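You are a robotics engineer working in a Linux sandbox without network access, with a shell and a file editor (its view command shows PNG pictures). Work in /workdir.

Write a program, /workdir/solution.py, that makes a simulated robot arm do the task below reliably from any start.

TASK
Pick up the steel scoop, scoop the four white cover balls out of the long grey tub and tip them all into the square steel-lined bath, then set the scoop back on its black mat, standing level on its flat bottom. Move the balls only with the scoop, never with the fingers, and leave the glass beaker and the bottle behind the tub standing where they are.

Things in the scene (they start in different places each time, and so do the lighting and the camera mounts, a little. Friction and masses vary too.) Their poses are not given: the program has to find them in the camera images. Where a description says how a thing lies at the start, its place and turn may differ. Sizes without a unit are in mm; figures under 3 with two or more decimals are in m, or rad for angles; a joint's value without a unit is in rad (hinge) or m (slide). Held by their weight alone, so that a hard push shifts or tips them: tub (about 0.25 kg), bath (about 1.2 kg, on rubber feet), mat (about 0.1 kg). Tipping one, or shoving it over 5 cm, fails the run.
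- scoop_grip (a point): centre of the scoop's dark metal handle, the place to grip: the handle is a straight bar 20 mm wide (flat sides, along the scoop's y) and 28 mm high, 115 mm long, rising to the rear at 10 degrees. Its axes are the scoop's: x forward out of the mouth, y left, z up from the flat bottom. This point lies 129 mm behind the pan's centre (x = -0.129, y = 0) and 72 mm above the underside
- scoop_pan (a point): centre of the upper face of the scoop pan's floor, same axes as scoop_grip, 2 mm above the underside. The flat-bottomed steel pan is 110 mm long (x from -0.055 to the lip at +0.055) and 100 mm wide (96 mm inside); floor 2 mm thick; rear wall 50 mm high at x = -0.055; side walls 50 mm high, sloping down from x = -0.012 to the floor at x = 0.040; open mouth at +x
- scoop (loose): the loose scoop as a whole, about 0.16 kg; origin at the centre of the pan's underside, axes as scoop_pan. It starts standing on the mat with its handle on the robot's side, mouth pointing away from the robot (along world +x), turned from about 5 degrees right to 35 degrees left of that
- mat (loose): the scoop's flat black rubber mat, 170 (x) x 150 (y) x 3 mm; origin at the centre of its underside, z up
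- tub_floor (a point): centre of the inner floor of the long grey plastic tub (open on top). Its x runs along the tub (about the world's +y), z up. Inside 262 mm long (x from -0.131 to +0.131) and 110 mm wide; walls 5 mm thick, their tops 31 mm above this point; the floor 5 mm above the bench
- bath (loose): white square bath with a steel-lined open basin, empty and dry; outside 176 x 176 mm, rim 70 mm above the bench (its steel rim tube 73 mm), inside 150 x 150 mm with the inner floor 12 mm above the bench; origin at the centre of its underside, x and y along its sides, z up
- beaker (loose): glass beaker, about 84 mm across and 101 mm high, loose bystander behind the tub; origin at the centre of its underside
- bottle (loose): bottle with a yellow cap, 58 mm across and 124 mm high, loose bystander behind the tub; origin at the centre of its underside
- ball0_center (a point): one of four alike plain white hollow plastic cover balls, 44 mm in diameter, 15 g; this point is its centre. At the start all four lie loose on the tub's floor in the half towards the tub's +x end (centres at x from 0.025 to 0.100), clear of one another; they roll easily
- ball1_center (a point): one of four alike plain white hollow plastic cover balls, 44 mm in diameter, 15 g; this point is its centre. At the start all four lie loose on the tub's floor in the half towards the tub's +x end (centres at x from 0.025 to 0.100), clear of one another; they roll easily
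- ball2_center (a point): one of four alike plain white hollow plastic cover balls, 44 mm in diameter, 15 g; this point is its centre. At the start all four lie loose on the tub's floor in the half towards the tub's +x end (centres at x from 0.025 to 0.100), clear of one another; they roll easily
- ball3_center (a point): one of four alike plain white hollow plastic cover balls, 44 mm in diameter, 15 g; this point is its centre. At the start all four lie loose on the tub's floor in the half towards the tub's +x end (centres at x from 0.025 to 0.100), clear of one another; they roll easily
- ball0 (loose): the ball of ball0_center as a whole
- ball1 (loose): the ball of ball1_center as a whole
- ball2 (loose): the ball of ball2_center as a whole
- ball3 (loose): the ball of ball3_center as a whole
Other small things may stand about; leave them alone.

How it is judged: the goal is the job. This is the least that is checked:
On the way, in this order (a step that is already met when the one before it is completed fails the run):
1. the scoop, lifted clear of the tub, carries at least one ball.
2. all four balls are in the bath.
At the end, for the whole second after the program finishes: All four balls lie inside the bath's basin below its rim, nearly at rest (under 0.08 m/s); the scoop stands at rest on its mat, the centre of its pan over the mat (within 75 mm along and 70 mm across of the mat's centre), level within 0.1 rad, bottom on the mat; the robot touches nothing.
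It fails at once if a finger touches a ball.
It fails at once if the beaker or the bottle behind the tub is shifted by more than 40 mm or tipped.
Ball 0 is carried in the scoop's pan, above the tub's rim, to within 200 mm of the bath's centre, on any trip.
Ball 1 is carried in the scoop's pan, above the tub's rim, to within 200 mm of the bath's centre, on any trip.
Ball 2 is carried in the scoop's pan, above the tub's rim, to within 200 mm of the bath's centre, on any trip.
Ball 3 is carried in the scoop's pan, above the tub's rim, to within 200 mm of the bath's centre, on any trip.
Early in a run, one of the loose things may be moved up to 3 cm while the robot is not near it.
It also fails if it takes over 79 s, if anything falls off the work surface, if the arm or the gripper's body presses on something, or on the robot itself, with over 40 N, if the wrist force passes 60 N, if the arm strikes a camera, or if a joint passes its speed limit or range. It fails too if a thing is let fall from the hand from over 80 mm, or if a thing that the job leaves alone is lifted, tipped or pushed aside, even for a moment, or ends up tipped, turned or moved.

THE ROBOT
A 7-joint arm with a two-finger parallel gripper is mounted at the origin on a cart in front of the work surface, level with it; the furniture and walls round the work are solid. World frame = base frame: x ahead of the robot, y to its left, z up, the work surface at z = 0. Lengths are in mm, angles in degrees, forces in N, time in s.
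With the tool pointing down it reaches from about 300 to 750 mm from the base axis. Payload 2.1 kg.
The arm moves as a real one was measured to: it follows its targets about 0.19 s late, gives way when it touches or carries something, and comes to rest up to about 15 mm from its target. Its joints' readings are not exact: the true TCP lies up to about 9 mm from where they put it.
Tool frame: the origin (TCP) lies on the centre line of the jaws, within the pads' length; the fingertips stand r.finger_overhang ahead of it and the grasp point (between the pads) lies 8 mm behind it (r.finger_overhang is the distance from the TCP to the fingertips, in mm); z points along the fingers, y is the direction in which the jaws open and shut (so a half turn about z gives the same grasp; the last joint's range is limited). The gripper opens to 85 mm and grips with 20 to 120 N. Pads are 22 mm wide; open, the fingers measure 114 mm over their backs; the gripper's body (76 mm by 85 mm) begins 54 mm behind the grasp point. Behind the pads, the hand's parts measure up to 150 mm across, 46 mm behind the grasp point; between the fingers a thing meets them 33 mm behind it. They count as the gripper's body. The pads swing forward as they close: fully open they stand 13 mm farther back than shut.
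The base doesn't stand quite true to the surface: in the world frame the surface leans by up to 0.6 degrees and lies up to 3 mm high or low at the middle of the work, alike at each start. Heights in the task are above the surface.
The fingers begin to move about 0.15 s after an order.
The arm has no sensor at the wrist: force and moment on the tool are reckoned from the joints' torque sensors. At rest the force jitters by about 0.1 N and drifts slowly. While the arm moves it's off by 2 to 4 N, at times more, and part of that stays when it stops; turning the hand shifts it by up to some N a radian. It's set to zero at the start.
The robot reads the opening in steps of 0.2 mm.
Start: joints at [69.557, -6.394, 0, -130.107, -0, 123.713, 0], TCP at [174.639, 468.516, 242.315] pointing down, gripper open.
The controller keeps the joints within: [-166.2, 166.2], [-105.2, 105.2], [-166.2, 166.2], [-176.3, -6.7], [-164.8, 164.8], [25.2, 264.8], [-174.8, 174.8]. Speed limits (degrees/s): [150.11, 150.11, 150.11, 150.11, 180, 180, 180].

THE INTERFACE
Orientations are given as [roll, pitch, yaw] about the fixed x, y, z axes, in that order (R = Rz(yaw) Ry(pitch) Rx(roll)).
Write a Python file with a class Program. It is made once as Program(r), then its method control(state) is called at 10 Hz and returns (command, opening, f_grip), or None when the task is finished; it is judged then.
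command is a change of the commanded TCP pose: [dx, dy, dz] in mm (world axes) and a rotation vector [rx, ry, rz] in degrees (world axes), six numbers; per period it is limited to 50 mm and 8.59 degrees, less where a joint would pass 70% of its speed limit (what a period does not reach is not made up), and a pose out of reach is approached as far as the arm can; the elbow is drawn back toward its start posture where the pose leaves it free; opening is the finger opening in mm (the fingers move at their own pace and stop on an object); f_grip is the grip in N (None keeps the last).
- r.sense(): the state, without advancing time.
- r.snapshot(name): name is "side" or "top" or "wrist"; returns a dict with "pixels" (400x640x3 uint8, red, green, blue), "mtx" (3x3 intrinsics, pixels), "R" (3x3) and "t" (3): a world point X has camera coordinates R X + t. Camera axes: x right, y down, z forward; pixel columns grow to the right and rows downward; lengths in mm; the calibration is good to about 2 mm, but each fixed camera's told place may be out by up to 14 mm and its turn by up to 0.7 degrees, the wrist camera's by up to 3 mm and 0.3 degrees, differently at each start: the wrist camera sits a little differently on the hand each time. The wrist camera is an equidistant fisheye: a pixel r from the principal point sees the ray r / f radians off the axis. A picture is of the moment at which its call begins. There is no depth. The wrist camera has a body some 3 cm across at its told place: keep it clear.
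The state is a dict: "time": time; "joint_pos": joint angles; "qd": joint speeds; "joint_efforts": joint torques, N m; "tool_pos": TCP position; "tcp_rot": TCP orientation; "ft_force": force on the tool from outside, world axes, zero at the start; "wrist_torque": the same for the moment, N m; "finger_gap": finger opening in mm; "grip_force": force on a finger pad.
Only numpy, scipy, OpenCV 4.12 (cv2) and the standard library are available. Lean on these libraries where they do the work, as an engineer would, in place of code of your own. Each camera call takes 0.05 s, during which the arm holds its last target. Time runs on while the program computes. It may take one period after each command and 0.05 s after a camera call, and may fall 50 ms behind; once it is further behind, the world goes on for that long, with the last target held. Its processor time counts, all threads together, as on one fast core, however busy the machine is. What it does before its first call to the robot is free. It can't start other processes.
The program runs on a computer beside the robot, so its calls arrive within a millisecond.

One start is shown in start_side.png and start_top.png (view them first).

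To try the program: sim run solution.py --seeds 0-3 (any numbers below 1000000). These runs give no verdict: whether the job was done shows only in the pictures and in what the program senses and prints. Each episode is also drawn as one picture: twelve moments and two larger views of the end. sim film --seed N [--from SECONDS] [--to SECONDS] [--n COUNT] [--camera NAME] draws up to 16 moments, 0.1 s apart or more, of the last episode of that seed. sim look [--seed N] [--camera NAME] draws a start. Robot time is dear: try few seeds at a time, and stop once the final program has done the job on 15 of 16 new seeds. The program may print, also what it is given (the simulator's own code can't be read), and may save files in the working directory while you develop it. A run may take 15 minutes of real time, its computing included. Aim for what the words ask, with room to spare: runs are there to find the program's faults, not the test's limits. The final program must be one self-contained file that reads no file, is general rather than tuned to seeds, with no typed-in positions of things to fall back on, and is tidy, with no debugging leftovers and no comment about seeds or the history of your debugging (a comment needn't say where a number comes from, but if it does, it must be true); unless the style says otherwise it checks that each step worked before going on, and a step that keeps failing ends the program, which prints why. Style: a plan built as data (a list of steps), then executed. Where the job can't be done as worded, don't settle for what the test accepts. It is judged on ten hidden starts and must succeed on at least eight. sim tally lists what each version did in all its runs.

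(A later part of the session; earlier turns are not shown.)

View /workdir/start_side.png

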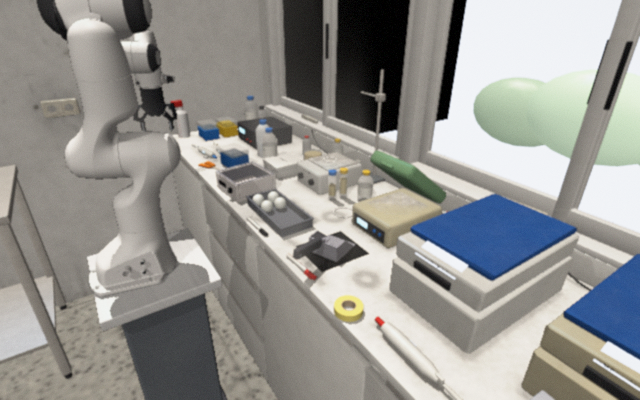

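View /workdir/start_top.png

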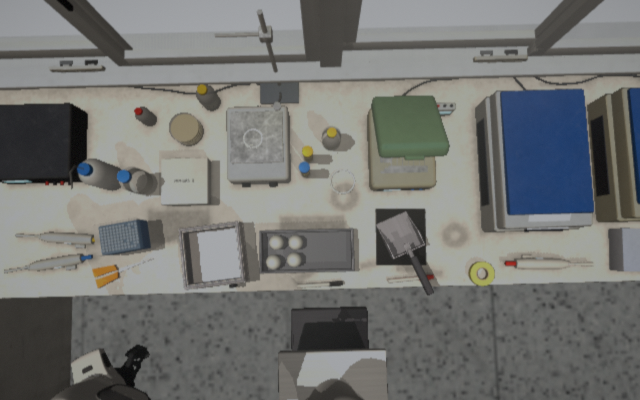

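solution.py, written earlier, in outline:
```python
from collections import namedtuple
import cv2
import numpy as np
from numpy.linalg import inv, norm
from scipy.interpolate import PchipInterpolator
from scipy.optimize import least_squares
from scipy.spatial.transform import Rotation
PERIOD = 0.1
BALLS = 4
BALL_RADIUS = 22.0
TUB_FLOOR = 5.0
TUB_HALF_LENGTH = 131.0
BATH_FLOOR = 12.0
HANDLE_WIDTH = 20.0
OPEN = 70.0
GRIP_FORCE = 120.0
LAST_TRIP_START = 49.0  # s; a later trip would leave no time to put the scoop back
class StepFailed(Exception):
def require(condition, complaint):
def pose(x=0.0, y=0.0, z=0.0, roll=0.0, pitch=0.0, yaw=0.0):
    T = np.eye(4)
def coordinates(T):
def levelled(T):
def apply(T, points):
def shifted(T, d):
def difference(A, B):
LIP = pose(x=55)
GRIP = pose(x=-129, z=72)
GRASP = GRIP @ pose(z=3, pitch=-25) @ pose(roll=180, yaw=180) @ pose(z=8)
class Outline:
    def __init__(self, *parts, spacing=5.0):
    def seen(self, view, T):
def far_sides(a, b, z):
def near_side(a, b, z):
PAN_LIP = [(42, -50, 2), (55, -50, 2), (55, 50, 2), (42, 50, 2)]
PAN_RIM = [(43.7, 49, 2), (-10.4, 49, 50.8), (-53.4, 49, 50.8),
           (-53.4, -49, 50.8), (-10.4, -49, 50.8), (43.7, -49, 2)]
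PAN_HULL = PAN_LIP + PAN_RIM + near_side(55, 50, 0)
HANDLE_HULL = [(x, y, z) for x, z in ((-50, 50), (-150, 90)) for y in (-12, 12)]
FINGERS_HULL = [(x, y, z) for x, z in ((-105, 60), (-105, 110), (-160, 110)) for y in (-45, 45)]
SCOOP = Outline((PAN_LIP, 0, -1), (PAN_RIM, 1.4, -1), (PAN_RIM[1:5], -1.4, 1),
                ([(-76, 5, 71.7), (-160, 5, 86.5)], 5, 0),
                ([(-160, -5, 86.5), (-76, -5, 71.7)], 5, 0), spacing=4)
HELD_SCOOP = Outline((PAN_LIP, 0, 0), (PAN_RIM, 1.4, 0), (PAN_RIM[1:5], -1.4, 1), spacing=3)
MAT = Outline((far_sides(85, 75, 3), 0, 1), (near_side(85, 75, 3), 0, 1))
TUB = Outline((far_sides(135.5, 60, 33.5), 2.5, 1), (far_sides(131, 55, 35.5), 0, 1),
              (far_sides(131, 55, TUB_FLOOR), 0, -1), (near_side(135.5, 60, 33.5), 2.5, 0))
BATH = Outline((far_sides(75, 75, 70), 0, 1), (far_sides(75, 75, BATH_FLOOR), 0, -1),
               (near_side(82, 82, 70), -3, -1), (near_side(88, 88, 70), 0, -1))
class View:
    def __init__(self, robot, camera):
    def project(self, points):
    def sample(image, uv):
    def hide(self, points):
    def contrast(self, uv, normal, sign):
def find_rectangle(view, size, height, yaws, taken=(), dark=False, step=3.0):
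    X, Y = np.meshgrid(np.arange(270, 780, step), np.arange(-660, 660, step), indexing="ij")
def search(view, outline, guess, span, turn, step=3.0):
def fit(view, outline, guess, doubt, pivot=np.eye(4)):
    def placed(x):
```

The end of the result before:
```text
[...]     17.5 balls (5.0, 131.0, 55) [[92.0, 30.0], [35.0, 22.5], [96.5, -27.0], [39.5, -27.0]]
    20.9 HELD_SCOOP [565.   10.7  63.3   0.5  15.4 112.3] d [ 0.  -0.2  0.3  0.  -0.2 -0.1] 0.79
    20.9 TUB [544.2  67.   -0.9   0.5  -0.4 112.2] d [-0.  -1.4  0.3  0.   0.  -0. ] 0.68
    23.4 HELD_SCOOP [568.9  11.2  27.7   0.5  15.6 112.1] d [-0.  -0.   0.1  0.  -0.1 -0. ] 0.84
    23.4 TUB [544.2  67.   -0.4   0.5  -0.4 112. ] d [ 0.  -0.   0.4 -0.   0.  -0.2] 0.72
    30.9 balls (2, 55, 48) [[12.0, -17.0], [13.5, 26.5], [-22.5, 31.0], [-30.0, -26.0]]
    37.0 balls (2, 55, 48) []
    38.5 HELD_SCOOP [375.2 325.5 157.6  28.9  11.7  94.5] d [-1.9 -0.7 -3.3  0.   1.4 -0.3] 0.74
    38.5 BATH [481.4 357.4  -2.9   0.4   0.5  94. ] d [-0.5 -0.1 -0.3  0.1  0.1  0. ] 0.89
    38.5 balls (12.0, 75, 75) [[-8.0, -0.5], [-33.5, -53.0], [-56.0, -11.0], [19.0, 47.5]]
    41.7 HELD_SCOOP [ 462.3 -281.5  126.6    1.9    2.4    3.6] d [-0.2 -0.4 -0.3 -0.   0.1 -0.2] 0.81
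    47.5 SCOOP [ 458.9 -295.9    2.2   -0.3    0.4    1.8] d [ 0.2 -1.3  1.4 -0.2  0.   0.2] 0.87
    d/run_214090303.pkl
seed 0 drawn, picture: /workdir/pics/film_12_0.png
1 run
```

```bash
cd /workdir; cat > an.py <<'E'
import sys,glob,os,pickle
from solution import *
import solution as S
np.set_printoptions(precision=1,suppress=True,linewidth=220)
def runs(n): return sorted(glob.glob('d/run_*'),key=os.path.getmtime)[-n:]
def load(f): return pickle.load(open(f,'rb'))
class R:
    def __init__(s,sh): s.sh=sh
    def snapshot(s,n): return s.sh
def view(L,i): return View(R(L['shots'][i][1]),L['shots'][i][0])
def drawn(L,i,z=1):
    v=view(L,i);im=cv2.convertScaleAbs(cv2.resize(L['shots'][i][1]['pixels'][...,::-1],None,fx=z,fy=z,interpolation=cv2.INTER_CUBIC),alpha=1.25)
    for j,n,g,T,m,d in L['fits']:
        if j==i:
            for p in getattr(S,n).seen(v,T)[1][::2]: cv2.circle(im,np.int32(np.round((p+.5)*z-.5)),z//2,(0,255,0) if 'SC' in n else (0,0,255),-1)
    for j,F,a,b in L['balls']:
        if j==i:
            for c in b: cv2.circle(im,np.int32(v.project(apply(F,c))*z),3,(255,0,0),-1)
    cv2.putText(im,'%d %.1f %s'%(i,L['shots'][i][2]['time'],L['shots'][i][3]),(5,im.shape[0]-8),0,.6,(0,255,255))
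    return im
def sheet(ims,n,f='a.png'):
    ims=ims+[ims[0]*0]*(-len(ims)%n);cv2.imwrite(f,np.vstack([np.hstack(ims[i:i+n]) for i in range(0,len(ims),n)]))
def ticks(L,key,frame,every=1):
    for t in [t for t in L['ticks'] if any(k in t['step'] for k in key.split(','))][::every]:
        F=inv(t[frame]);print('%.1f'%t['st']['time'],t['step'][-12:],coordinates(F@t['lip']),'err',coordinates(F@t['lip'])-coordinates(F@t['exp']),'trim',t['trim'],'F',F[:3,:3]@t['st']['ft_force'])
if __name__=='__main__':
    L=load(sys.argv[1] if len(sys.argv)>1 else runs(1)[0]);sheet([drawn(L,i) for i in range(1,len(L['shots']))],3)
E
python3 an.py; python3 -c "
from an import *
L=load(runs(1)[0]);ticks(L,'enter,scoop_b','tub')"
```

View /workdir/a.png

View /workdir/pics/film_12_0.png

```text
17.5 trace/follow [ 46.   99.  144.8  29.5   0.5  -1.7] err [-1.4 -1.6  0.3  0.3 -0.1 -0.4] trim [-1.3  1.2  9.   0.3  0.7  1. ] F [-9.3  4.5 -5.1]
17.8 trace/follow [ 48.6  98.7 145.   29.5   0.4  -1.3] err [ 3.3  0.5  1.3  1.1 -0.4 -0.1] trim [-1.8  0.7  9.   0.3  0.6  1. ] F [-6.8  4.4 -4.9]
17.9 trace/follow [ 48.5  98.8 145.   29.5   0.4  -1.3] err [ 6.4  5.6  2.8  2.6 -0.8 -0.2] trim [-1.5 -0.1  9.2  0.3  0.3  1. ] F [-7.   4.3 -5. ]
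18.0 trace/follow [ 47.6  98.  144.8  29.1   0.4  -1. ] err [ 9.7 12.2  4.9  4.4 -1.5 -0.1] trim [-0.4 -1.1  9.4  0.3 -0.2  1. ] F [-6.6  3.2 -4.3]
18.1 trace/follow [ 41.2  90.5 141.3  27.2   1.2  -0.7] err [ 8.4 14.2  4.4  5.3 -1.6  0.1] trim [ 0.3 -1.6 10.   0.4 -0.6  1. ] F [-6.4  3.5 -4.5]
18.2 trace/follow [ 30.1  78.5 136.1  24.1   2.7  -0.3] err [ 3.2 13.2  3.   5.4 -1.2  0.3] trim [-0.5 -1.1 10.7  0.6 -1.1  0.8] F [-6.5  4.5 -4.3]
18.3 trace/follow [ 18.2  64.8 131.7  20.3   4.4  -0.1] err [-2.4 11.3  2.9  5.  -0.8  0.4] trim [-2.   0.4 10.9  0.9 -1.5  0.7] F [-8.   3.6 -4.3]
18.4 trace/follow [  9.8  49.4 129.1  15.9   5.7  -0.1] err [-4.6  7.8  5.   4.1 -0.7  0.2] trim [-3.5  1.9 10.4  1.2 -1.6  0.6] F [-7.7  2.9 -2.8]
18.5 trace/follow [  4.7  34.8 127.1  11.5   6.8  -0.2] err [-3.9  4.4  7.9  2.9 -0.9 -0. ] trim [-5.   3.4  9.2  1.2 -1.4  0.5] F [-7.   2.3 -2.9]
18.6 trace/follow [  1.5  23.2 124.1   7.7   7.9  -0.2] err [-2.1  2.4 10.   1.8 -1.  -0.2] trim [-6.5  4.6  7.7  1.2 -1.2  0.5] F [-6.9  3.1 -3.1]
18.7 trace/follow [ -0.7  14.9 118.9   4.7   9.   -0.1] err [-0.7  1.3  9.8  0.9 -1.  -0.1] trim [-8.   5.3  6.2  1.1 -0.8  0.5] F [-7.3  3.6 -3.1]
18.8 trace/follow [ -1.9   9.7 111.5   2.7  10.1   0.1] err [ 0.5  0.8  7.8  0.3 -0.8  0.1] trim [-9.   5.4  5.3  1.  -0.5  0.4] F [-7.9  2.5 -2.7]
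18.9 trace/follow [ -1.7   7.3 103.7   1.7  10.9   0.2] err [ 2.3  1.5  6.1  0.1 -0.9  0.2] trim [-9.3  5.1  5.4  0.9 -0.3  0.3] F [-8.2  1.7 -3.1]
19.0 trace/follow [-0.3  6.6 97.1  1.2 11.3  0.1] err [ 4.7  2.8  6.6  0.2 -1.3  0.1] trim [-8.7  4.4  5.9  0.7 -0.3  0.2] F [-8.6  1.6 -2.8]
19.1 trace/follow [ 0.5  6.  91.6  0.9 11.6  0. ] err [ 6.2  3.5  8.6  0.3 -1.7 -0. ] trim [-7.6  3.6  6.4  0.5 -0.4  0.2] F [-7.3  2.  -2.7]
19.2 trace/follow [-0.3  4.5 85.7  0.6 12.1 -0.1] err [ 5.9  2.8 10.5  0.1 -1.9 -0.1] trim [-6.6  3.   6.5  0.1 -0.5  0.3] F [-6.8  2.4 -2.3]
19.3 trace/follow [-2.3  3.3 78.1  0.3 13.   0. ] err [ 4.1  2.2 10.2 -0.  -1.6  0. ] trim [-5.8  2.6  6.5 -0.2 -0.5  0.2] F [-7.8  3.2 -3.1]
19.4 trace/follow [-3.9  3.  69.4  0.1 13.9  0.4] err [ 2.7  2.3  7.9 -0.1 -1.1  0.4] trim [-5.3  2.4  6.6 -0.4 -0.5  0.1] F [-8.1  1.8 -2.7]
19.5 trace/follow [-4.   3.1 60.9  0.1 14.7  0.5] err [ 2.8  2.6  4.1 -0.1 -0.7  0.5] trim [-4.8  2.   7.  -0.5 -0.6 -0. ] F [-7.5  0.6 -2. ]
19.6 /settle/wait [-2.9  3.2 54.2  0.2 15.2  0.5] err [ 4.   2.9  0.5  0.1 -0.4  0.5] trim [-4.1  1.1  7.9 -0.5 -0.6 -0.2] F [-6.8  1.6 -1.9]
19.7 /settle/wait [-1.9  3.1 50.4  0.2 15.5  0.4] err [ 5.   2.9 -1.3  0.2 -0.3  0.4] trim [-3.1 -0.   9.  -0.5 -0.6 -0.3] F [-7.2  1.9 -2.2]
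19.8 /settle/wait [-2.1  2.6 49.7  0.2 15.5  0.3] err [ 4.8  2.5 -0.7  0.2 -0.3  0.3] trim [-2.2 -1.1  9.7 -0.6 -0.7 -0.4] F [-7.5  2.  -2.1]
19.9 /settle/wait [-3.1  2.1 49.8  0.1 15.6  0.2] err [ 3.8  2.   0.2  0.1 -0.3  0.2] trim [-1.4 -1.9 10.  -0.6 -0.8 -0.4] F [-7.3  2.  -2.1]
20.0 /settle/wait [-4.3  1.8 49.9  0.1 15.7  0.1] err [ 2.7  1.8  0.9  0.1 -0.2  0.1] trim [-0.8 -2.4 10.1 -0.7 -0.8 -0.4] F [-6.6  1.8 -2. ]
20.1 /settle/wait [-5.2  1.6 50.   0.  15.8 -0. ] err [ 1.8  1.6  1.3  0.  -0.2 -0. ] trim [-0.2 -2.6  9.9 -0.7 -0.8 -0.4] F [-6.4  1.6 -2.4]
20.2 /settle/wait [-5.7  1.5 49.9 -0.  15.8 -0. ] err [ 1.3  1.5  1.4 -0.  -0.1 -0. ] trim [ 0.4 -2.7  9.6 -0.8 -0.8 -0.4] F [-6.8  1.8 -2.6]
20.3 /settle/wait [-5.9  1.5 49.8 -0.  15.9 -0. ] err [ 1.1  1.5  1.5 -0.  -0.1 -0. ] trim [ 0.9 -2.7  9.3 -0.8 -0.8 -0.4] F [-7.1  1.8 -2.6]
20.4 /settle/wait [-6.1  1.6 49.7 -0.  15.9  0. ] err [ 0.9  1.5  1.5 -0.  -0.1  0. ] trim [ 1.4 -2.8  9.  -0.8 -0.8 -0.4] F [-7.3  1.6 -2.7]
20.5 /settle/wait [-6.3  1.5 49.6 -0.  15.9  0. ] err [ 0.7  1.5  1.5 -0.  -0.1  0. ] trim [ 1.9 -2.7  8.6 -0.8 -0.8 -0.4] F [-7.4  1.4 -2.8]
20.6 /settle/wait [-6.5  1.5 49.6 -0.  15.9  0. ] err [ 0.5  1.5  1.5 -0.  -0.1  0. ] trim [ 2.4 -2.7  8.2 -0.8 -0.8 -0.4] F [-7.5  1.2 -3. ]
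20.7 /settle/wait [-6.6  1.4 49.5 -0.  16.   0. ] err [ 0.4  1.4  1.5 -0.  -0.   0. ] trim [ 2.8 -2.6  7.8 -0.9 -0.8 -0.5] F [-7.3  1.2 -2.8]
20.8 /settle/wait [-6.6  1.3 49.5 -0.  16.  -0. ] err [ 0.4  1.3  1.5 -0.  -0.  -0. ] trim [ 3.2 -2.6  7.3 -0.9 -0.8 -0.5] F [-7.3  1.3 -2.6]
20.9 trace/follow [-6.6  2.5 49.7 -0.  15.8 -0. ] err [ 0.3  1.3  1.9 -0.  -0.  -0. ] trim [ 3.6 -2.5  6.9 -0.9 -0.8 -0.5] F [-7.2  1.4 -2.9]
21.1 trace/follow [-6.7  2.4 49.6 -0.  15.8 -0. ] err [ 0.2  1.3  3.2 -0.  -0.  -0. ] trim [ 4.  -2.4  6.3 -0.9 -0.8 -0.4] F [-7.2  1.4 -2.8]
21.2 trace/follow [-6.8  2.3 49.6 -0.1 15.8 -0. ] err [ 0.1  1.3  5.7 -0.1 -0.  -0. ] trim [ 4.4 -2.2  5.4 -0.9 -0.8 -0.4] F [-7.1  1.5 -2.6]
21.3 trace/follow [-7.   1.9 49.1 -0.1 15.9 -0.1] err [-0.1  1.   8.7 -0.1  0.  -0.1] trim [ 4.7 -2.1  3.9 -0.9 -0.7 -0.4] F [-6.5  1.7 -2.4]
21.4 trace/follow [-7.4  1.  46.8 -0.2 15.9 -0.1] err [-0.5  0.3 10.7 -0.2  0.  -0.1] trim [ 4.8 -1.9  2.4 -0.9 -0.7 -0.4] F [-7.4  2.  -1.2]
21.5 trace/follow [-7.7 -0.1 41.7 -0.2 16.  -0.1] err [-0.8 -0.7 10.2 -0.2  0.1 -0.1] trim [ 4.6 -1.8  0.9 -0.9 -0.6 -0.4] F [-6.7  2.1 -2.5]
21.6 trace/follow [-7.7 -0.7 34.3 -0.1 16.  -0.1] err [-0.7 -1.2  7.5 -0.1  0.  -0.1] trim [ 4.2 -1.7 -0.  -0.9 -0.6 -0.4] F [-8.   1.4 -2.9]
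21.7 trace/follow [-7.4 -0.9 26.   0.  15.9 -0.1] err [-0.4 -1.2  3.3  0.  -0.  -0.1] trim [ 3.8 -1.7  0.3 -0.9 -0.6 -0.4] F [-7.2  2.2 -2.3]
21.8 trace/follow [-7.1 -0.7 18.6  0.1 15.9 -0.1] err [-0.1 -0.9 -1.1  0.1 -0.1 -0.1] trim [ 3.6 -1.8  1.6 -0.9 -0.7 -0.3] F [-6.8  1.2 -2.2]
21.9 /settle/wait [-6.9 -0.6 13.6  0.2 15.9 -0.1] err [ 0.1 -0.7 -4.1  0.2 -0.1 -0.1] trim [ 3.4 -1.8  3.1 -0.9 -0.7 -0.3] F [-8.4  2.  -2.5]
22.0 /settle/wait [-7.  -0.6 12.1  0.2 15.9 -0.2] err [-0.  -0.7 -4.3  0.2 -0.1 -0.2] trim [ 3.2 -1.8  4.6 -0.9 -0.8 -0.2] F [-7.1  2.6 -2.2]
22.1 /settle/wait [-7.4 -1.1 12.1  0.1 16.  -0.2] err [-0.4 -1.2 -3.5  0.1 -0.  -0.2] trim [ 3.  -1.8  5.9 -0.9 -0.8 -0.1] F [-7.2  2.3 -1.8]
22.2 /settle/wait [-7.6 -1.4 12.1  0.1 16.  -0.2] err [-0.6 -1.4 -3.   0.1  0.  -0.2] trim [ 2.6 -1.8  7.  -0.9 -0.8 -0.1] F [-7.3  2.2 -2.2]
22.3 /settle/wait [-7.6 -1.4 12.1  0.1 16.  -0.2] err [-0.6 -1.4 -2.5  0.1  0.  -0.2] trim [ 2.3 -1.7  7.8 -0.9 -0.9  0. ] F [-7.2  2.2 -2.4]
22.4 /settle/wait [-7.7 -1.6 12.4  0.1 16.  -0.2] err [-0.7 -1.6 -2.   0.1  0.  -0.2] trim [ 1.9 -1.7  8.5 -0.8 -0.9  0.1] F [-7.   2.  -2.4]
22.5 /settle/wait [-7.9 -1.8 13.   0.  16.1 -0.2] err [-0.9 -1.8 -1.3  0.   0.1 -0.2] trim [ 1.5 -1.6  8.9 -0.8 -0.9  0.1] F [-7.1  2.  -2.7]
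22.6 /settle/wait [-8.1 -2.1 13.5 -0.  16.1 -0.2] err [-1.1 -2.1 -0.7 -0.   0.1 -0.2] trim [ 1.  -1.5  9.  -0.8 -0.9  0.2] F [-7.4  2.1 -2.8]
22.7 /settle/wait [-8.2 -2.3 13.9 -0.1 16.1 -0.2] err [-1.2 -2.3 -0.2 -0.1  0.1 -0.2] trim [ 0.5 -1.4  9.  -0.8 -0.8  0.3] F [-7.6  2.1 -3.3]
22.8 /settle/wait [-8.3 -2.3 14.  -0.1 16.1 -0.2] err [-1.3 -2.3 -0.  -0.1  0.1 -0.2] trim [-0.1 -1.3  9.  -0.8 -0.8  0.3] F [-7.6  1.8 -3.4]
22.9 /settle/wait [-8.3 -2.3 14.  -0.1 16.1 -0.2] err [-1.3 -2.3 -0.  -0.1  0.1 -0.2] trim [-0.7 -1.2  8.9 -0.7 -0.7  0.4] F [-7.5  1.7 -3.3]
23.0 /settle/wait [-8.3 -2.3 14.  -0.1 16.1 -0.2] err [-1.3 -2.3  0.  -0.1  0.1 -0.2] trim [-1.2 -1.1  8.8 -0.7 -0.7  0.5] F [-7.6  1.8 -3.3]
23.1 /settle/wait [-8.3 -2.3 14.  -0.1 16.1 -0.2] err [-1.3 -2.3  0.  -0.1  0.1 -0.2] trim [-1.8 -1.   8.7 -0.7 -0.7  0.5] F [-7.8  1.8 -3.3]
23.2 /settle/wait [-8.3 -2.3 14.  -0.1 16.1 -0.2] err [-1.3 -2.3  0.  -0.1  0.1 -0.2] trim [-2.3 -0.9  8.6 -0.7 -0.6  0.6] F [-7.5  2.1 -3.3]
23.3 /settle/wait [-8.1 -2.1 13.9 -0.1 16.1 -0.2] err [-1.1 -2.1 -0.1 -0.1  0.1 -0.2] trim [-2.8 -0.8  8.6 -0.6 -0.6  0.7] F [-7.4  1.9 -3.2]
23.4 trace/follow [-7.9 -1.9 13.4 -0.  16.  -0.1] err [-1.1 -1.8 -0.2 -0.   0.1 -0.2] trim [-3.2 -0.7  8.6 -0.6 -0.6  0.7] F [-7.5  2.  -3.2]
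23.5 trace/follow [-7.6 -1.3 13.1  0.  16.  -0. ] err [-1.4 -1.3 -0.2  0.   0.1 -0.2] trim [-3.5 -0.6  8.7 -0.6 -0.6  0.8] F [-7.5  1.7 -2.7]
23.6 trace/follow [-7.4 -0.9 12.9  0.  16.   0. ] err [-2.4 -0.9  0.3  0.   0.3 -0.1] trim [-3.8 -0.4  8.7 -0.5 -0.6  0.8] F [-8.2  2.1 -2.8]
23.7 trace/follow [-6.9 -0.3 12.5  0.1 15.9  0.1] err [-3.7 -0.3  0.8  0.1  0.4 -0. ] trim [-4.  -0.   8.5 -0.5 -0.6  0.8] F [-8.2  1.9 -2.9]
23.8 trace/follow [-5.9  0.9 11.7  0.2 15.9  0.2] err [-4.9  0.9  1.1  0.2  0.5  0.1] trim [-4.1  0.6  8.3 -0.4 -0.6  0.8] F [-8.2  1.5 -3.1]
23.9 trace/follow [-4.   2.6 10.4  0.4 15.7  0.3] err [-5.6  2.7  1.   0.4  0.7  0.3] trim [-3.9  1.4  8.  -0.2 -0.6  0.8] F [-7.3  1.3 -2.9]
24.0 trace/follow [-1.5  4.9  8.8  0.7 15.6  0.5] err [-6.   4.9  0.4  0.7  0.8  0.5] trim [-3.4  2.3  7.8  0.  -0.7  0.7] F [-8.4  0.3 -3.6]
24.1 trace/follow [ 1.3  5.   7.7  0.7 15.4  0.5] err [-6.2  5.   0.1  0.7  0.9  0.5] trim [-2.8  3.2  7.5  0.2 -0.9  0.6] F [-8.4  0.6 -2.7]
24.2 trace/follow [ 5.6  4.8  7.1  0.7 15.   0.5] err [-4.9  4.8  0.2  0.7  0.7  0.4] trim [-2.1  3.8  7.2  0.5 -1.   0.5] F [-8.9  1.  -2.4]
24.3 trace/follow [10.4  4.4  6.7  0.6 14.5  0.4] err [-3.3  4.4  0.1  0.6  0.5  0.4] trim [-1.3  4.   7.   0.6 -1.1  0.4] F [-9.4  1.8 -2.3]
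24.4 trace/follow [14.5  3.6  6.3  0.4 14.1  0.3] err [-2.6  3.6  0.1  0.4  0.4  0.3] trim [-0.6  3.9  7.   0.7 -1.2  0.4] F [-8.6  3.  -1.9]
24.5 trace/follow [17.7  2.5  6.1  0.3 13.8  0.2] err [-3.   2.5  0.1  0.3  0.3  0.2] trim [-0.   3.9  7.   0.7 -1.3  0.3] F [-7.   2.4 -2.8]
24.6 trace/follow [20.6  1.6  6.   0.2 13.6  0.2] err [-4.1  1.6  0.2  0.2  0.3  0.1] trim [ 0.2  4.   6.9  0.8 -1.3  0.3] F [-7.3  2.6 -2.1]
24.7 trace/follow [23.7  0.9  5.9  0.1 13.3  0.1] err [-5.   0.9  0.2  0.1  0.3  0.1] trim [ 0.3  4.3  6.8  0.8 -1.3  0.3] F [-7.3  3.4 -2.7]
24.8 trace/follow [27.5  0.3  5.6  0.1 13.   0.1] err [-5.4  0.3  0.   0.1  0.3  0.1] trim [ 0.1  4.6  6.8  0.8 -1.3  0.3] F [-8.4  2.1 -2.9]
24.9 trace/follow [31.9  0.   5.1  0.1 12.7  0.1] err [-5.4  0.  -0.4  0.   0.2  0.1] trim [-0.1  4.9  7.   0.8 -1.3  0.2] F [-8.   2.  -2.9]
25.0 trace/follow [36.7 -0.3  4.3  0.  12.4  0.2] err [-5.1 -0.3 -1.1  0.   0.2  0.2] trim [-0.4  5.   7.4  0.8 -1.4  0.2] F [-8.8  2.3 -3.4]
25.1 trace/follow [41.7 -0.5  3.5  0.  12.1  0.2] err [-4.7 -0.5 -1.8  0.   0.1  0.2] trim [-0.7  4.9  8.1  0.8 -1.4  0.1] F [-8.   1.7 -3.3]
25.2 trace/follow [46.5 -0.5  3.3  0.  11.8  0.3] err [-4.5 -0.5 -2.   0.   0.1  0.3] trim [-1.1  4.8  8.8  0.7 -1.4  0. ] F [-8.7  2.5 -3.3]
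25.3 trace/follow [51.1 -0.2  3.6 -0.  11.6  0.3] err [-4.7 -0.2 -1.7 -0.   0.2  0.3] trim [-1.4  4.7  9.4  0.7 -1.4 -0.1] F [-7.6  1.9 -3.8]
25.4 trace/follow [55.7  0.2  4.5 -0.1 11.3  0.3] err [-4.8  0.2 -0.7 -0.1  0.2  0.3] trim [-1.6  4.7  9.6  0.7 -1.4 -0.2] F [-8.   1.3 -3.2]
25.5 trace/follow [60.3  0.6  5.6 -0.1 11.1  0.4] err [-4.8  0.6  0.5 -0.1  0.2  0.4] trim [-1.7  4.7  9.6  0.7 -1.4 -0.3] F [-8.2  2.5 -2.8]
25.6 trace/follow [64.3  0.9  5.9 -0.2 10.9  0.4] err [-5.4  0.9  0.8 -0.2  0.3  0.4] trim [-1.8  4.9  9.3  0.6 -1.3 -0.4] F [-8.4  1.7 -3.1]
25.7 trace/follow [68.7  1.2  5.7 -0.2 10.7  0.4] err [-5.4  1.2  0.6 -0.2  0.3  0.4] trim [-1.7  5.2  9.1  0.6 -1.2 -0.5] F [-7.9  1.8 -2.6]
25.8 trace/follow [73.8  1.6  5.1 -0.2 10.4  0.4] err [-4.7  1.6  0.  -0.2  0.3  0.4] trim [-1.6  5.4  9.1  0.6 -1.2 -0.7] F [-8.   2.1 -3.6]
25.9 trace/follow [79.   1.6  4.5 -0.1 10.1  0.4] err [-3.6  1.6 -0.6 -0.1  0.2  0.4] trim [-1.4  5.3  9.3  0.6 -1.2 -0.8] F [-8.7  1.6 -2.8]
26.0 trace/follow [83.5  1.1  4.  -0.1  9.8  0.3] err [-3.   1.1 -1.  -0.1  0.2  0.3] trim [-1.3  5.1  9.7  0.6 -1.1 -0.9] F [-7.6  1.4 -2.1]
26.1 trace/follow [87.5  0.6  4.1 -0.   9.6  0.2] err [-2.7  0.6 -0.9 -0.   0.2  0.2] trim [-1.2  4.9 10.   0.5 -1.1 -1. ] F [-9.   2.  -4.1]
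26.2 trace/follow [90.9  0.2  4.5 -0.   9.4  0.2] err [-2.8  0.2 -0.5 -0.   0.2  0.2] trim [-1.2  4.7 10.2  0.5 -1.1 -1. ] F [-8.2  2.6 -3.9]
26.3 trace/follow [93.6 -0.3  5.1 -0.1  9.2  0.1] err [-3.5 -0.3  0.1 -0.1  0.3  0.1] trim [-1.3  4.6 10.1  0.5 -1.1 -1. ] F [-8.3  2.3 -4.4]
26.4 trace/follow [96.4 -0.2  5.7 -0.1  9.  -0. ] err [-4.1 -0.2  0.7 -0.1  0.3 -0. ] trim [-1.4  4.8  9.9  0.5 -1.1 -1. ] F [-8.7  2.7 -3.4]
26.5 trace/follow [99.6  0.1  5.9 -0.   8.8 -0. ] err [-4.3  0.1  0.9 -0.   0.3 -0. ] trim [-1.4  5.1  9.6  0.5 -1.1 -1. ] F [-8.2  2.4 -3.6]
26.6 trace/follow [103.3   0.3   5.6   0.    8.5  -0.1] err [-3.9  0.3  0.6  0.   0.3 -0.1] trim [-1.3  5.3  9.4  0.5 -1.1 -1. ] F [-8.6  2.5 -4.5]
26.7 trace/follow [106.1   0.4   4.6  -0.    8.3  -0.1] err [-4.2  0.4 -0.4 -0.   0.4 -0.1] trim [-1.3  5.6  9.4  0.6 -1.1 -1. ] F [-9.2  2.  -4.3]
26.8 trace/follow [109.4   0.5   4.1   0.    8.1  -0.1] err [-3.8  0.5 -0.9  0.   0.4 -0.1] trim [-1.1  5.8  9.5  0.6 -1.  -1. ] F [-9.3  2.4 -3.9]
26.9 trace/follow [113.2   0.4   4.2   0.    7.8  -0.1] err [-2.5  0.4 -0.8  0.   0.3 -0.1] trim [-0.9  5.9  9.6  0.7 -1.  -0.9] F [-7.9  1.9 -4.2]
27.0 trace/follow [116.6  -0.1   4.6   0.    7.5  -0.1] err [-1.2 -0.1 -0.4  0.   0.2 -0.1] trim [-0.7  5.6  9.8  0.7 -1.1 -0.9] F [-8.   1.5 -4.2]
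27.1 trace/follow [119.   -0.5   4.9   0.    7.3  -0.2] err [-0.2 -0.5 -0.1  0.   0.1 -0.2] trim [-0.6  5.3  9.8  0.7 -1.1 -0.8] F [-8.2  1.6 -4.5]
27.2 p_balls/wait [120.4  -0.7   5.1   0.    7.2  -0.2] err [ 0.2 -0.7  0.1  0.   0.1 -0.2] trim [-0.5  5.   9.8  0.7 -1.1 -0.8] F [-7.6  1.1 -4.3]
27.3 p_balls/wait [120.8  -0.7   5.1   0.    7.2  -0.2] err [-0.1 -0.7  0.1  0.   0.1 -0.2] trim [-0.5  4.8  9.7  0.7 -1.1 -0.7] F [-8.1  1.1 -4.7]
27.4 p_balls/wait [120.8  -0.7   5.1   0.    7.2  -0.2] err [-0.4 -0.7  0.1  0.   0.1 -0.2] trim [-0.5  4.7  9.6  0.7 -1.1 -0.6] F [-8.2  1.  -4.5]
27.5 trace/follow [120.9  -0.7   5.1   0.    7.2  -0.2] err [-0.7 -0.7  0.1  0.   0.2 -0.2] trim [-0.6  4.8  9.5  0.8 -1.1 -0.6] F [-8.1  1.  -4.4]
27.7 trace/follow [121.   -0.7   5.1   0.    7.1  -0.3] err [-0.7 -0.7 -0.   0.   0.4 -0.3] trim [-0.6  4.9  9.3  0.8 -1.1 -0.5] F [-8.   1.2 -4.6]
27.8 trace/follow [121.2  -0.9   5.2   0.    7.1  -0.3] err [-0.6 -0.9 -0.   0.   0.8 -0.3] trim [-0.6  4.8  9.   0.9 -1.1 -0.4] F [-8.2  1.7 -4.3]
27.9 trace/follow [122.1  -1.4   5.6  -0.    6.9  -0.4] err [ 0.2 -1.4  0.2 -0.   1.2 -0.4] trim [-0.6  4.5  8.3  1.1 -1.  -0.3] F [-7.4  1.8 -4.3]
28.0 trace/follow [123.6  -2.    6.5  -0.2   6.6  -0.4] err [ 1.6 -2.   0.9 -0.2  1.6 -0.4] trim [-0.4  3.6  7.2  1.3 -0.8 -0.2] F [-7.6  2.7 -3.9]
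28.1 trace/follow [124.3  -2.2   7.   -0.5   6.1  -0.4] err [ 2.3 -2.2  1.  -0.5  2.  -0.4] trim [-0.1  2.4  5.8  1.5 -0.6 -0.1] F [-7.4  1.4 -3.3]
28.2 trace/follow [123.9  -0.5   5.9  -0.6   5.3  -0.4] err [ 1.9 -0.5 -0.6 -0.6  2.2 -0.4] trim [ 0.7  1.6  4.7  1.8 -0.2  0. ] F [-7.2  1.8 -4.2]
28.3 trace/follow [123.1   3.2   4.5  -0.4   4.1  -0.3] err [ 1.   3.2 -2.4 -0.4  2.  -0.3] trim [ 2.2  1.4  4.4  2.1 -0.   0.1] F [-6.   1.1 -3.5]
28.4 trace/follow [121.4   4.2   3.9  -0.2   2.8  -0.4] err [-0.7  4.2 -3.5 -0.2  1.6 -0.4] trim [3.7 2.  4.7 2.2 0.1 0.2] F [-6.8  0.6 -4. ]
28.5 trace/follow [119.6   4.3   4.    0.    1.4  -0.3] err [-2.5  4.3 -4.3  0.   1.4 -0.3] trim [4.9 3.2 5.4 2.3 0.1 0.3] F [-7.5  1.6 -4. ]
28.6 trace/follow [118.4   3.2   4.4   0.2   0.2  -0.2] err [-3.6  3.2 -5.1  0.2  1.5 -0.2] trim [5.5 4.5 6.4 2.4 0.1 0.4] F [-6.6  1.7 -4.8]
28.7 trace/follow [119.    1.3   5.7   0.2  -0.9  -0.1] err [-3.   1.3 -5.3  0.2  1.7 -0.1] trim [5.6 5.4 7.2 2.5 0.1 0.4] F [-6.3  1.3 -4.6]
28.8 trace/follow [121.1  -0.3   8.2   0.1  -2.2   0. ] err [-0.8 -0.3 -4.7  0.1  1.8  0. ] trim [5.4 5.5 7.6 2.6 0.1 0.4] F [-6.1  2.2 -4.2]
28.9 trace/follow [123.2  -0.8  11.4   0.1  -3.6   0.1] err [ 1.5 -0.8 -3.8  0.1  1.8  0.1] trim [5.2 4.9 7.7 2.8 0.1 0.3] F [-6.9  2.7 -4. ]
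29.0 trace/follow [123.8  -0.   14.6   0.2  -5.1   0.1] err [ 2.3 -0.  -3.2  0.2  1.6  0.1] trim [5.3 4.2 7.6 2.8 0.1 0.3] F [-6.6  2.  -4.4]
29.1 trace/follow [122.6   1.2  17.3   0.2  -6.6   0.1] err [ 1.3  1.2 -3.4  0.2  1.3  0.1] trim [5.7 3.9 7.7 2.9 0.1 0.3] F [-7.2  2.1 -4.2]
29.2 trace/follow [120.1   1.9  19.5   0.2  -8.   -0. ] err [-0.9  1.9 -4.4  0.2  0.9 -0. ] trim [ 6.1  4.5  8.1  2.9 -0.   0.3] F [-6.5  1.9 -5. ]
29.3 trace/follow [117.9   1.7  21.8   0.1  -9.3  -0.1] err [-2.6  1.7 -5.6  0.1  0.4 -0.1] trim [ 6.2  5.6  9.1  2.8 -0.1  0.3] F [-6.7  2.3 -5.8]
29.4 trace/follow [117.2   0.4  24.5   0.  -10.2  -0.1] err [-2.9  0.4 -7.1  0.   0.  -0.1] trim [ 6.1  6.7 10.5  2.7 -0.1  0.3] F [-6.4  2.7 -6.1]
29.5 trace/follow [117.9  -1.2  28.   -0.1 -10.7  -0. ] err [-1.5 -1.2 -9.  -0.1 -0.1 -0. ] trim [ 5.5  7.3 12.   2.5 -0.2  0.4] F [-7.1  2.5 -6. ]
29.6 trace/follow [119.4  -2.9  32.7  -0.3 -11.    0.3] err [  0.8  -2.9 -10.9  -0.3  -0.1   0.3] trim [ 4.5  6.9 13.5  2.4 -0.1  0.3] F [-6.   3.1 -6.4]
29.7 trace/follow [120.7  -3.8  38.3  -0.5 -11.3   0.7] err [  3.2  -3.8 -13.1  -0.5  -0.1   0.7] trim [ 3.2  5.7 15.   2.2 -0.   0.1] F [-7.   1.3 -6.9]
29.8 trace/follow [120.3  -3.4  45.5  -0.5 -11.5   0.9] err [  3.9  -3.4 -14.5  -0.5  -0.2   0.9] trim [ 1.9  4.4 16.5  2.1  0.1 -0.1] F [-4.5  1.3 -5.9]
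29.9 trace/follow [117.7  -3.3  55.3  -0.6 -11.6   0.8] err [  2.6  -3.3 -13.9  -0.6  -0.1   0.8] trim [ 0.6  3.5 18.   1.9  0.2 -0.3] F [-4.8  2.1 -6.8]
30.0 trace/follow [114.1  -2.9  67.4  -0.5 -11.7   0.4] err [  0.4  -2.9 -11.4  -0.5  -0.1   0.4] trim [-0.5  3.3 18.8  1.8  0.3 -0.4] F [-6.3  1.3 -6.1]
30.1 trace/follow [110.9  -2.2  80.6  -0.5 -11.8   0.1] err [-1.4 -2.2 -7.5 -0.5 -0.1  0.1] trim [-1.4  3.9 18.4  1.7  0.4 -0.4] F [-6.6  2.1 -5.6]
30.2 trace/follow [109.2  -1.5  93.3  -0.4 -11.9  -0.1] err [-1.9 -1.5 -3.6 -0.4 -0.1 -0.1] trim [-2.   4.8 17.1  1.6  0.5 -0.4] F [-6.8  2.  -5.9]
30.3 trace/follow [109.3  -1.3 104.   -0.4 -11.9  -0.1] err [-0.6 -1.3 -0.9 -0.4 -0.1 -0.1] trim [-2.3  5.2 15.6  1.5  0.6 -0.3] F [-7.2  1.9 -5.1]
30.4 trace/follow [110.5  -1.6 111.7  -0.4 -12.   -0.1] err [ 1.5 -1.6  0.3 -0.4 -0.1 -0.1] trim [-2.5  5.  14.1  1.4  0.7 -0.3] F [-6.3  1.3 -6.3]
30.5 trace/follow [111.7  -2.  117.   -0.3 -12.1  -0. ] err [ 3.4 -2.   0.9 -0.3 -0.2 -0. ] trim [-2.6  4.1 12.6  1.4  0.8 -0.2] F [-6.3  1.1 -5.2]
30.6 p_balls/wait [111.7  -2.3 120.5  -0.2 -12.2  -0. ] err [ 3.8 -2.3  1.2 -0.2 -0.2 -0. ] trim [-2.8  3.  11.5  1.3  0.8 -0.2] F [-6.3  1.6 -5.3]
30.7 p_balls/wait [110.6  -2.5 122.3  -0.2 -12.3  -0.1] err [ 3.1 -2.5  1.1 -0.2 -0.3 -0.1] trim [-3.1  2.1 10.9  1.2  0.8 -0.2] F [-6.1  1.8 -5.1]
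30.8 p_balls/wait [109.2  -2.4 123.1  -0.2 -12.3  -0.2] err [ 1.8 -2.4  0.5 -0.2 -0.3 -0.2] trim [-3.3  1.5 10.7  1.   0.9 -0.1] F [-6.1  1.6 -4.7]
```

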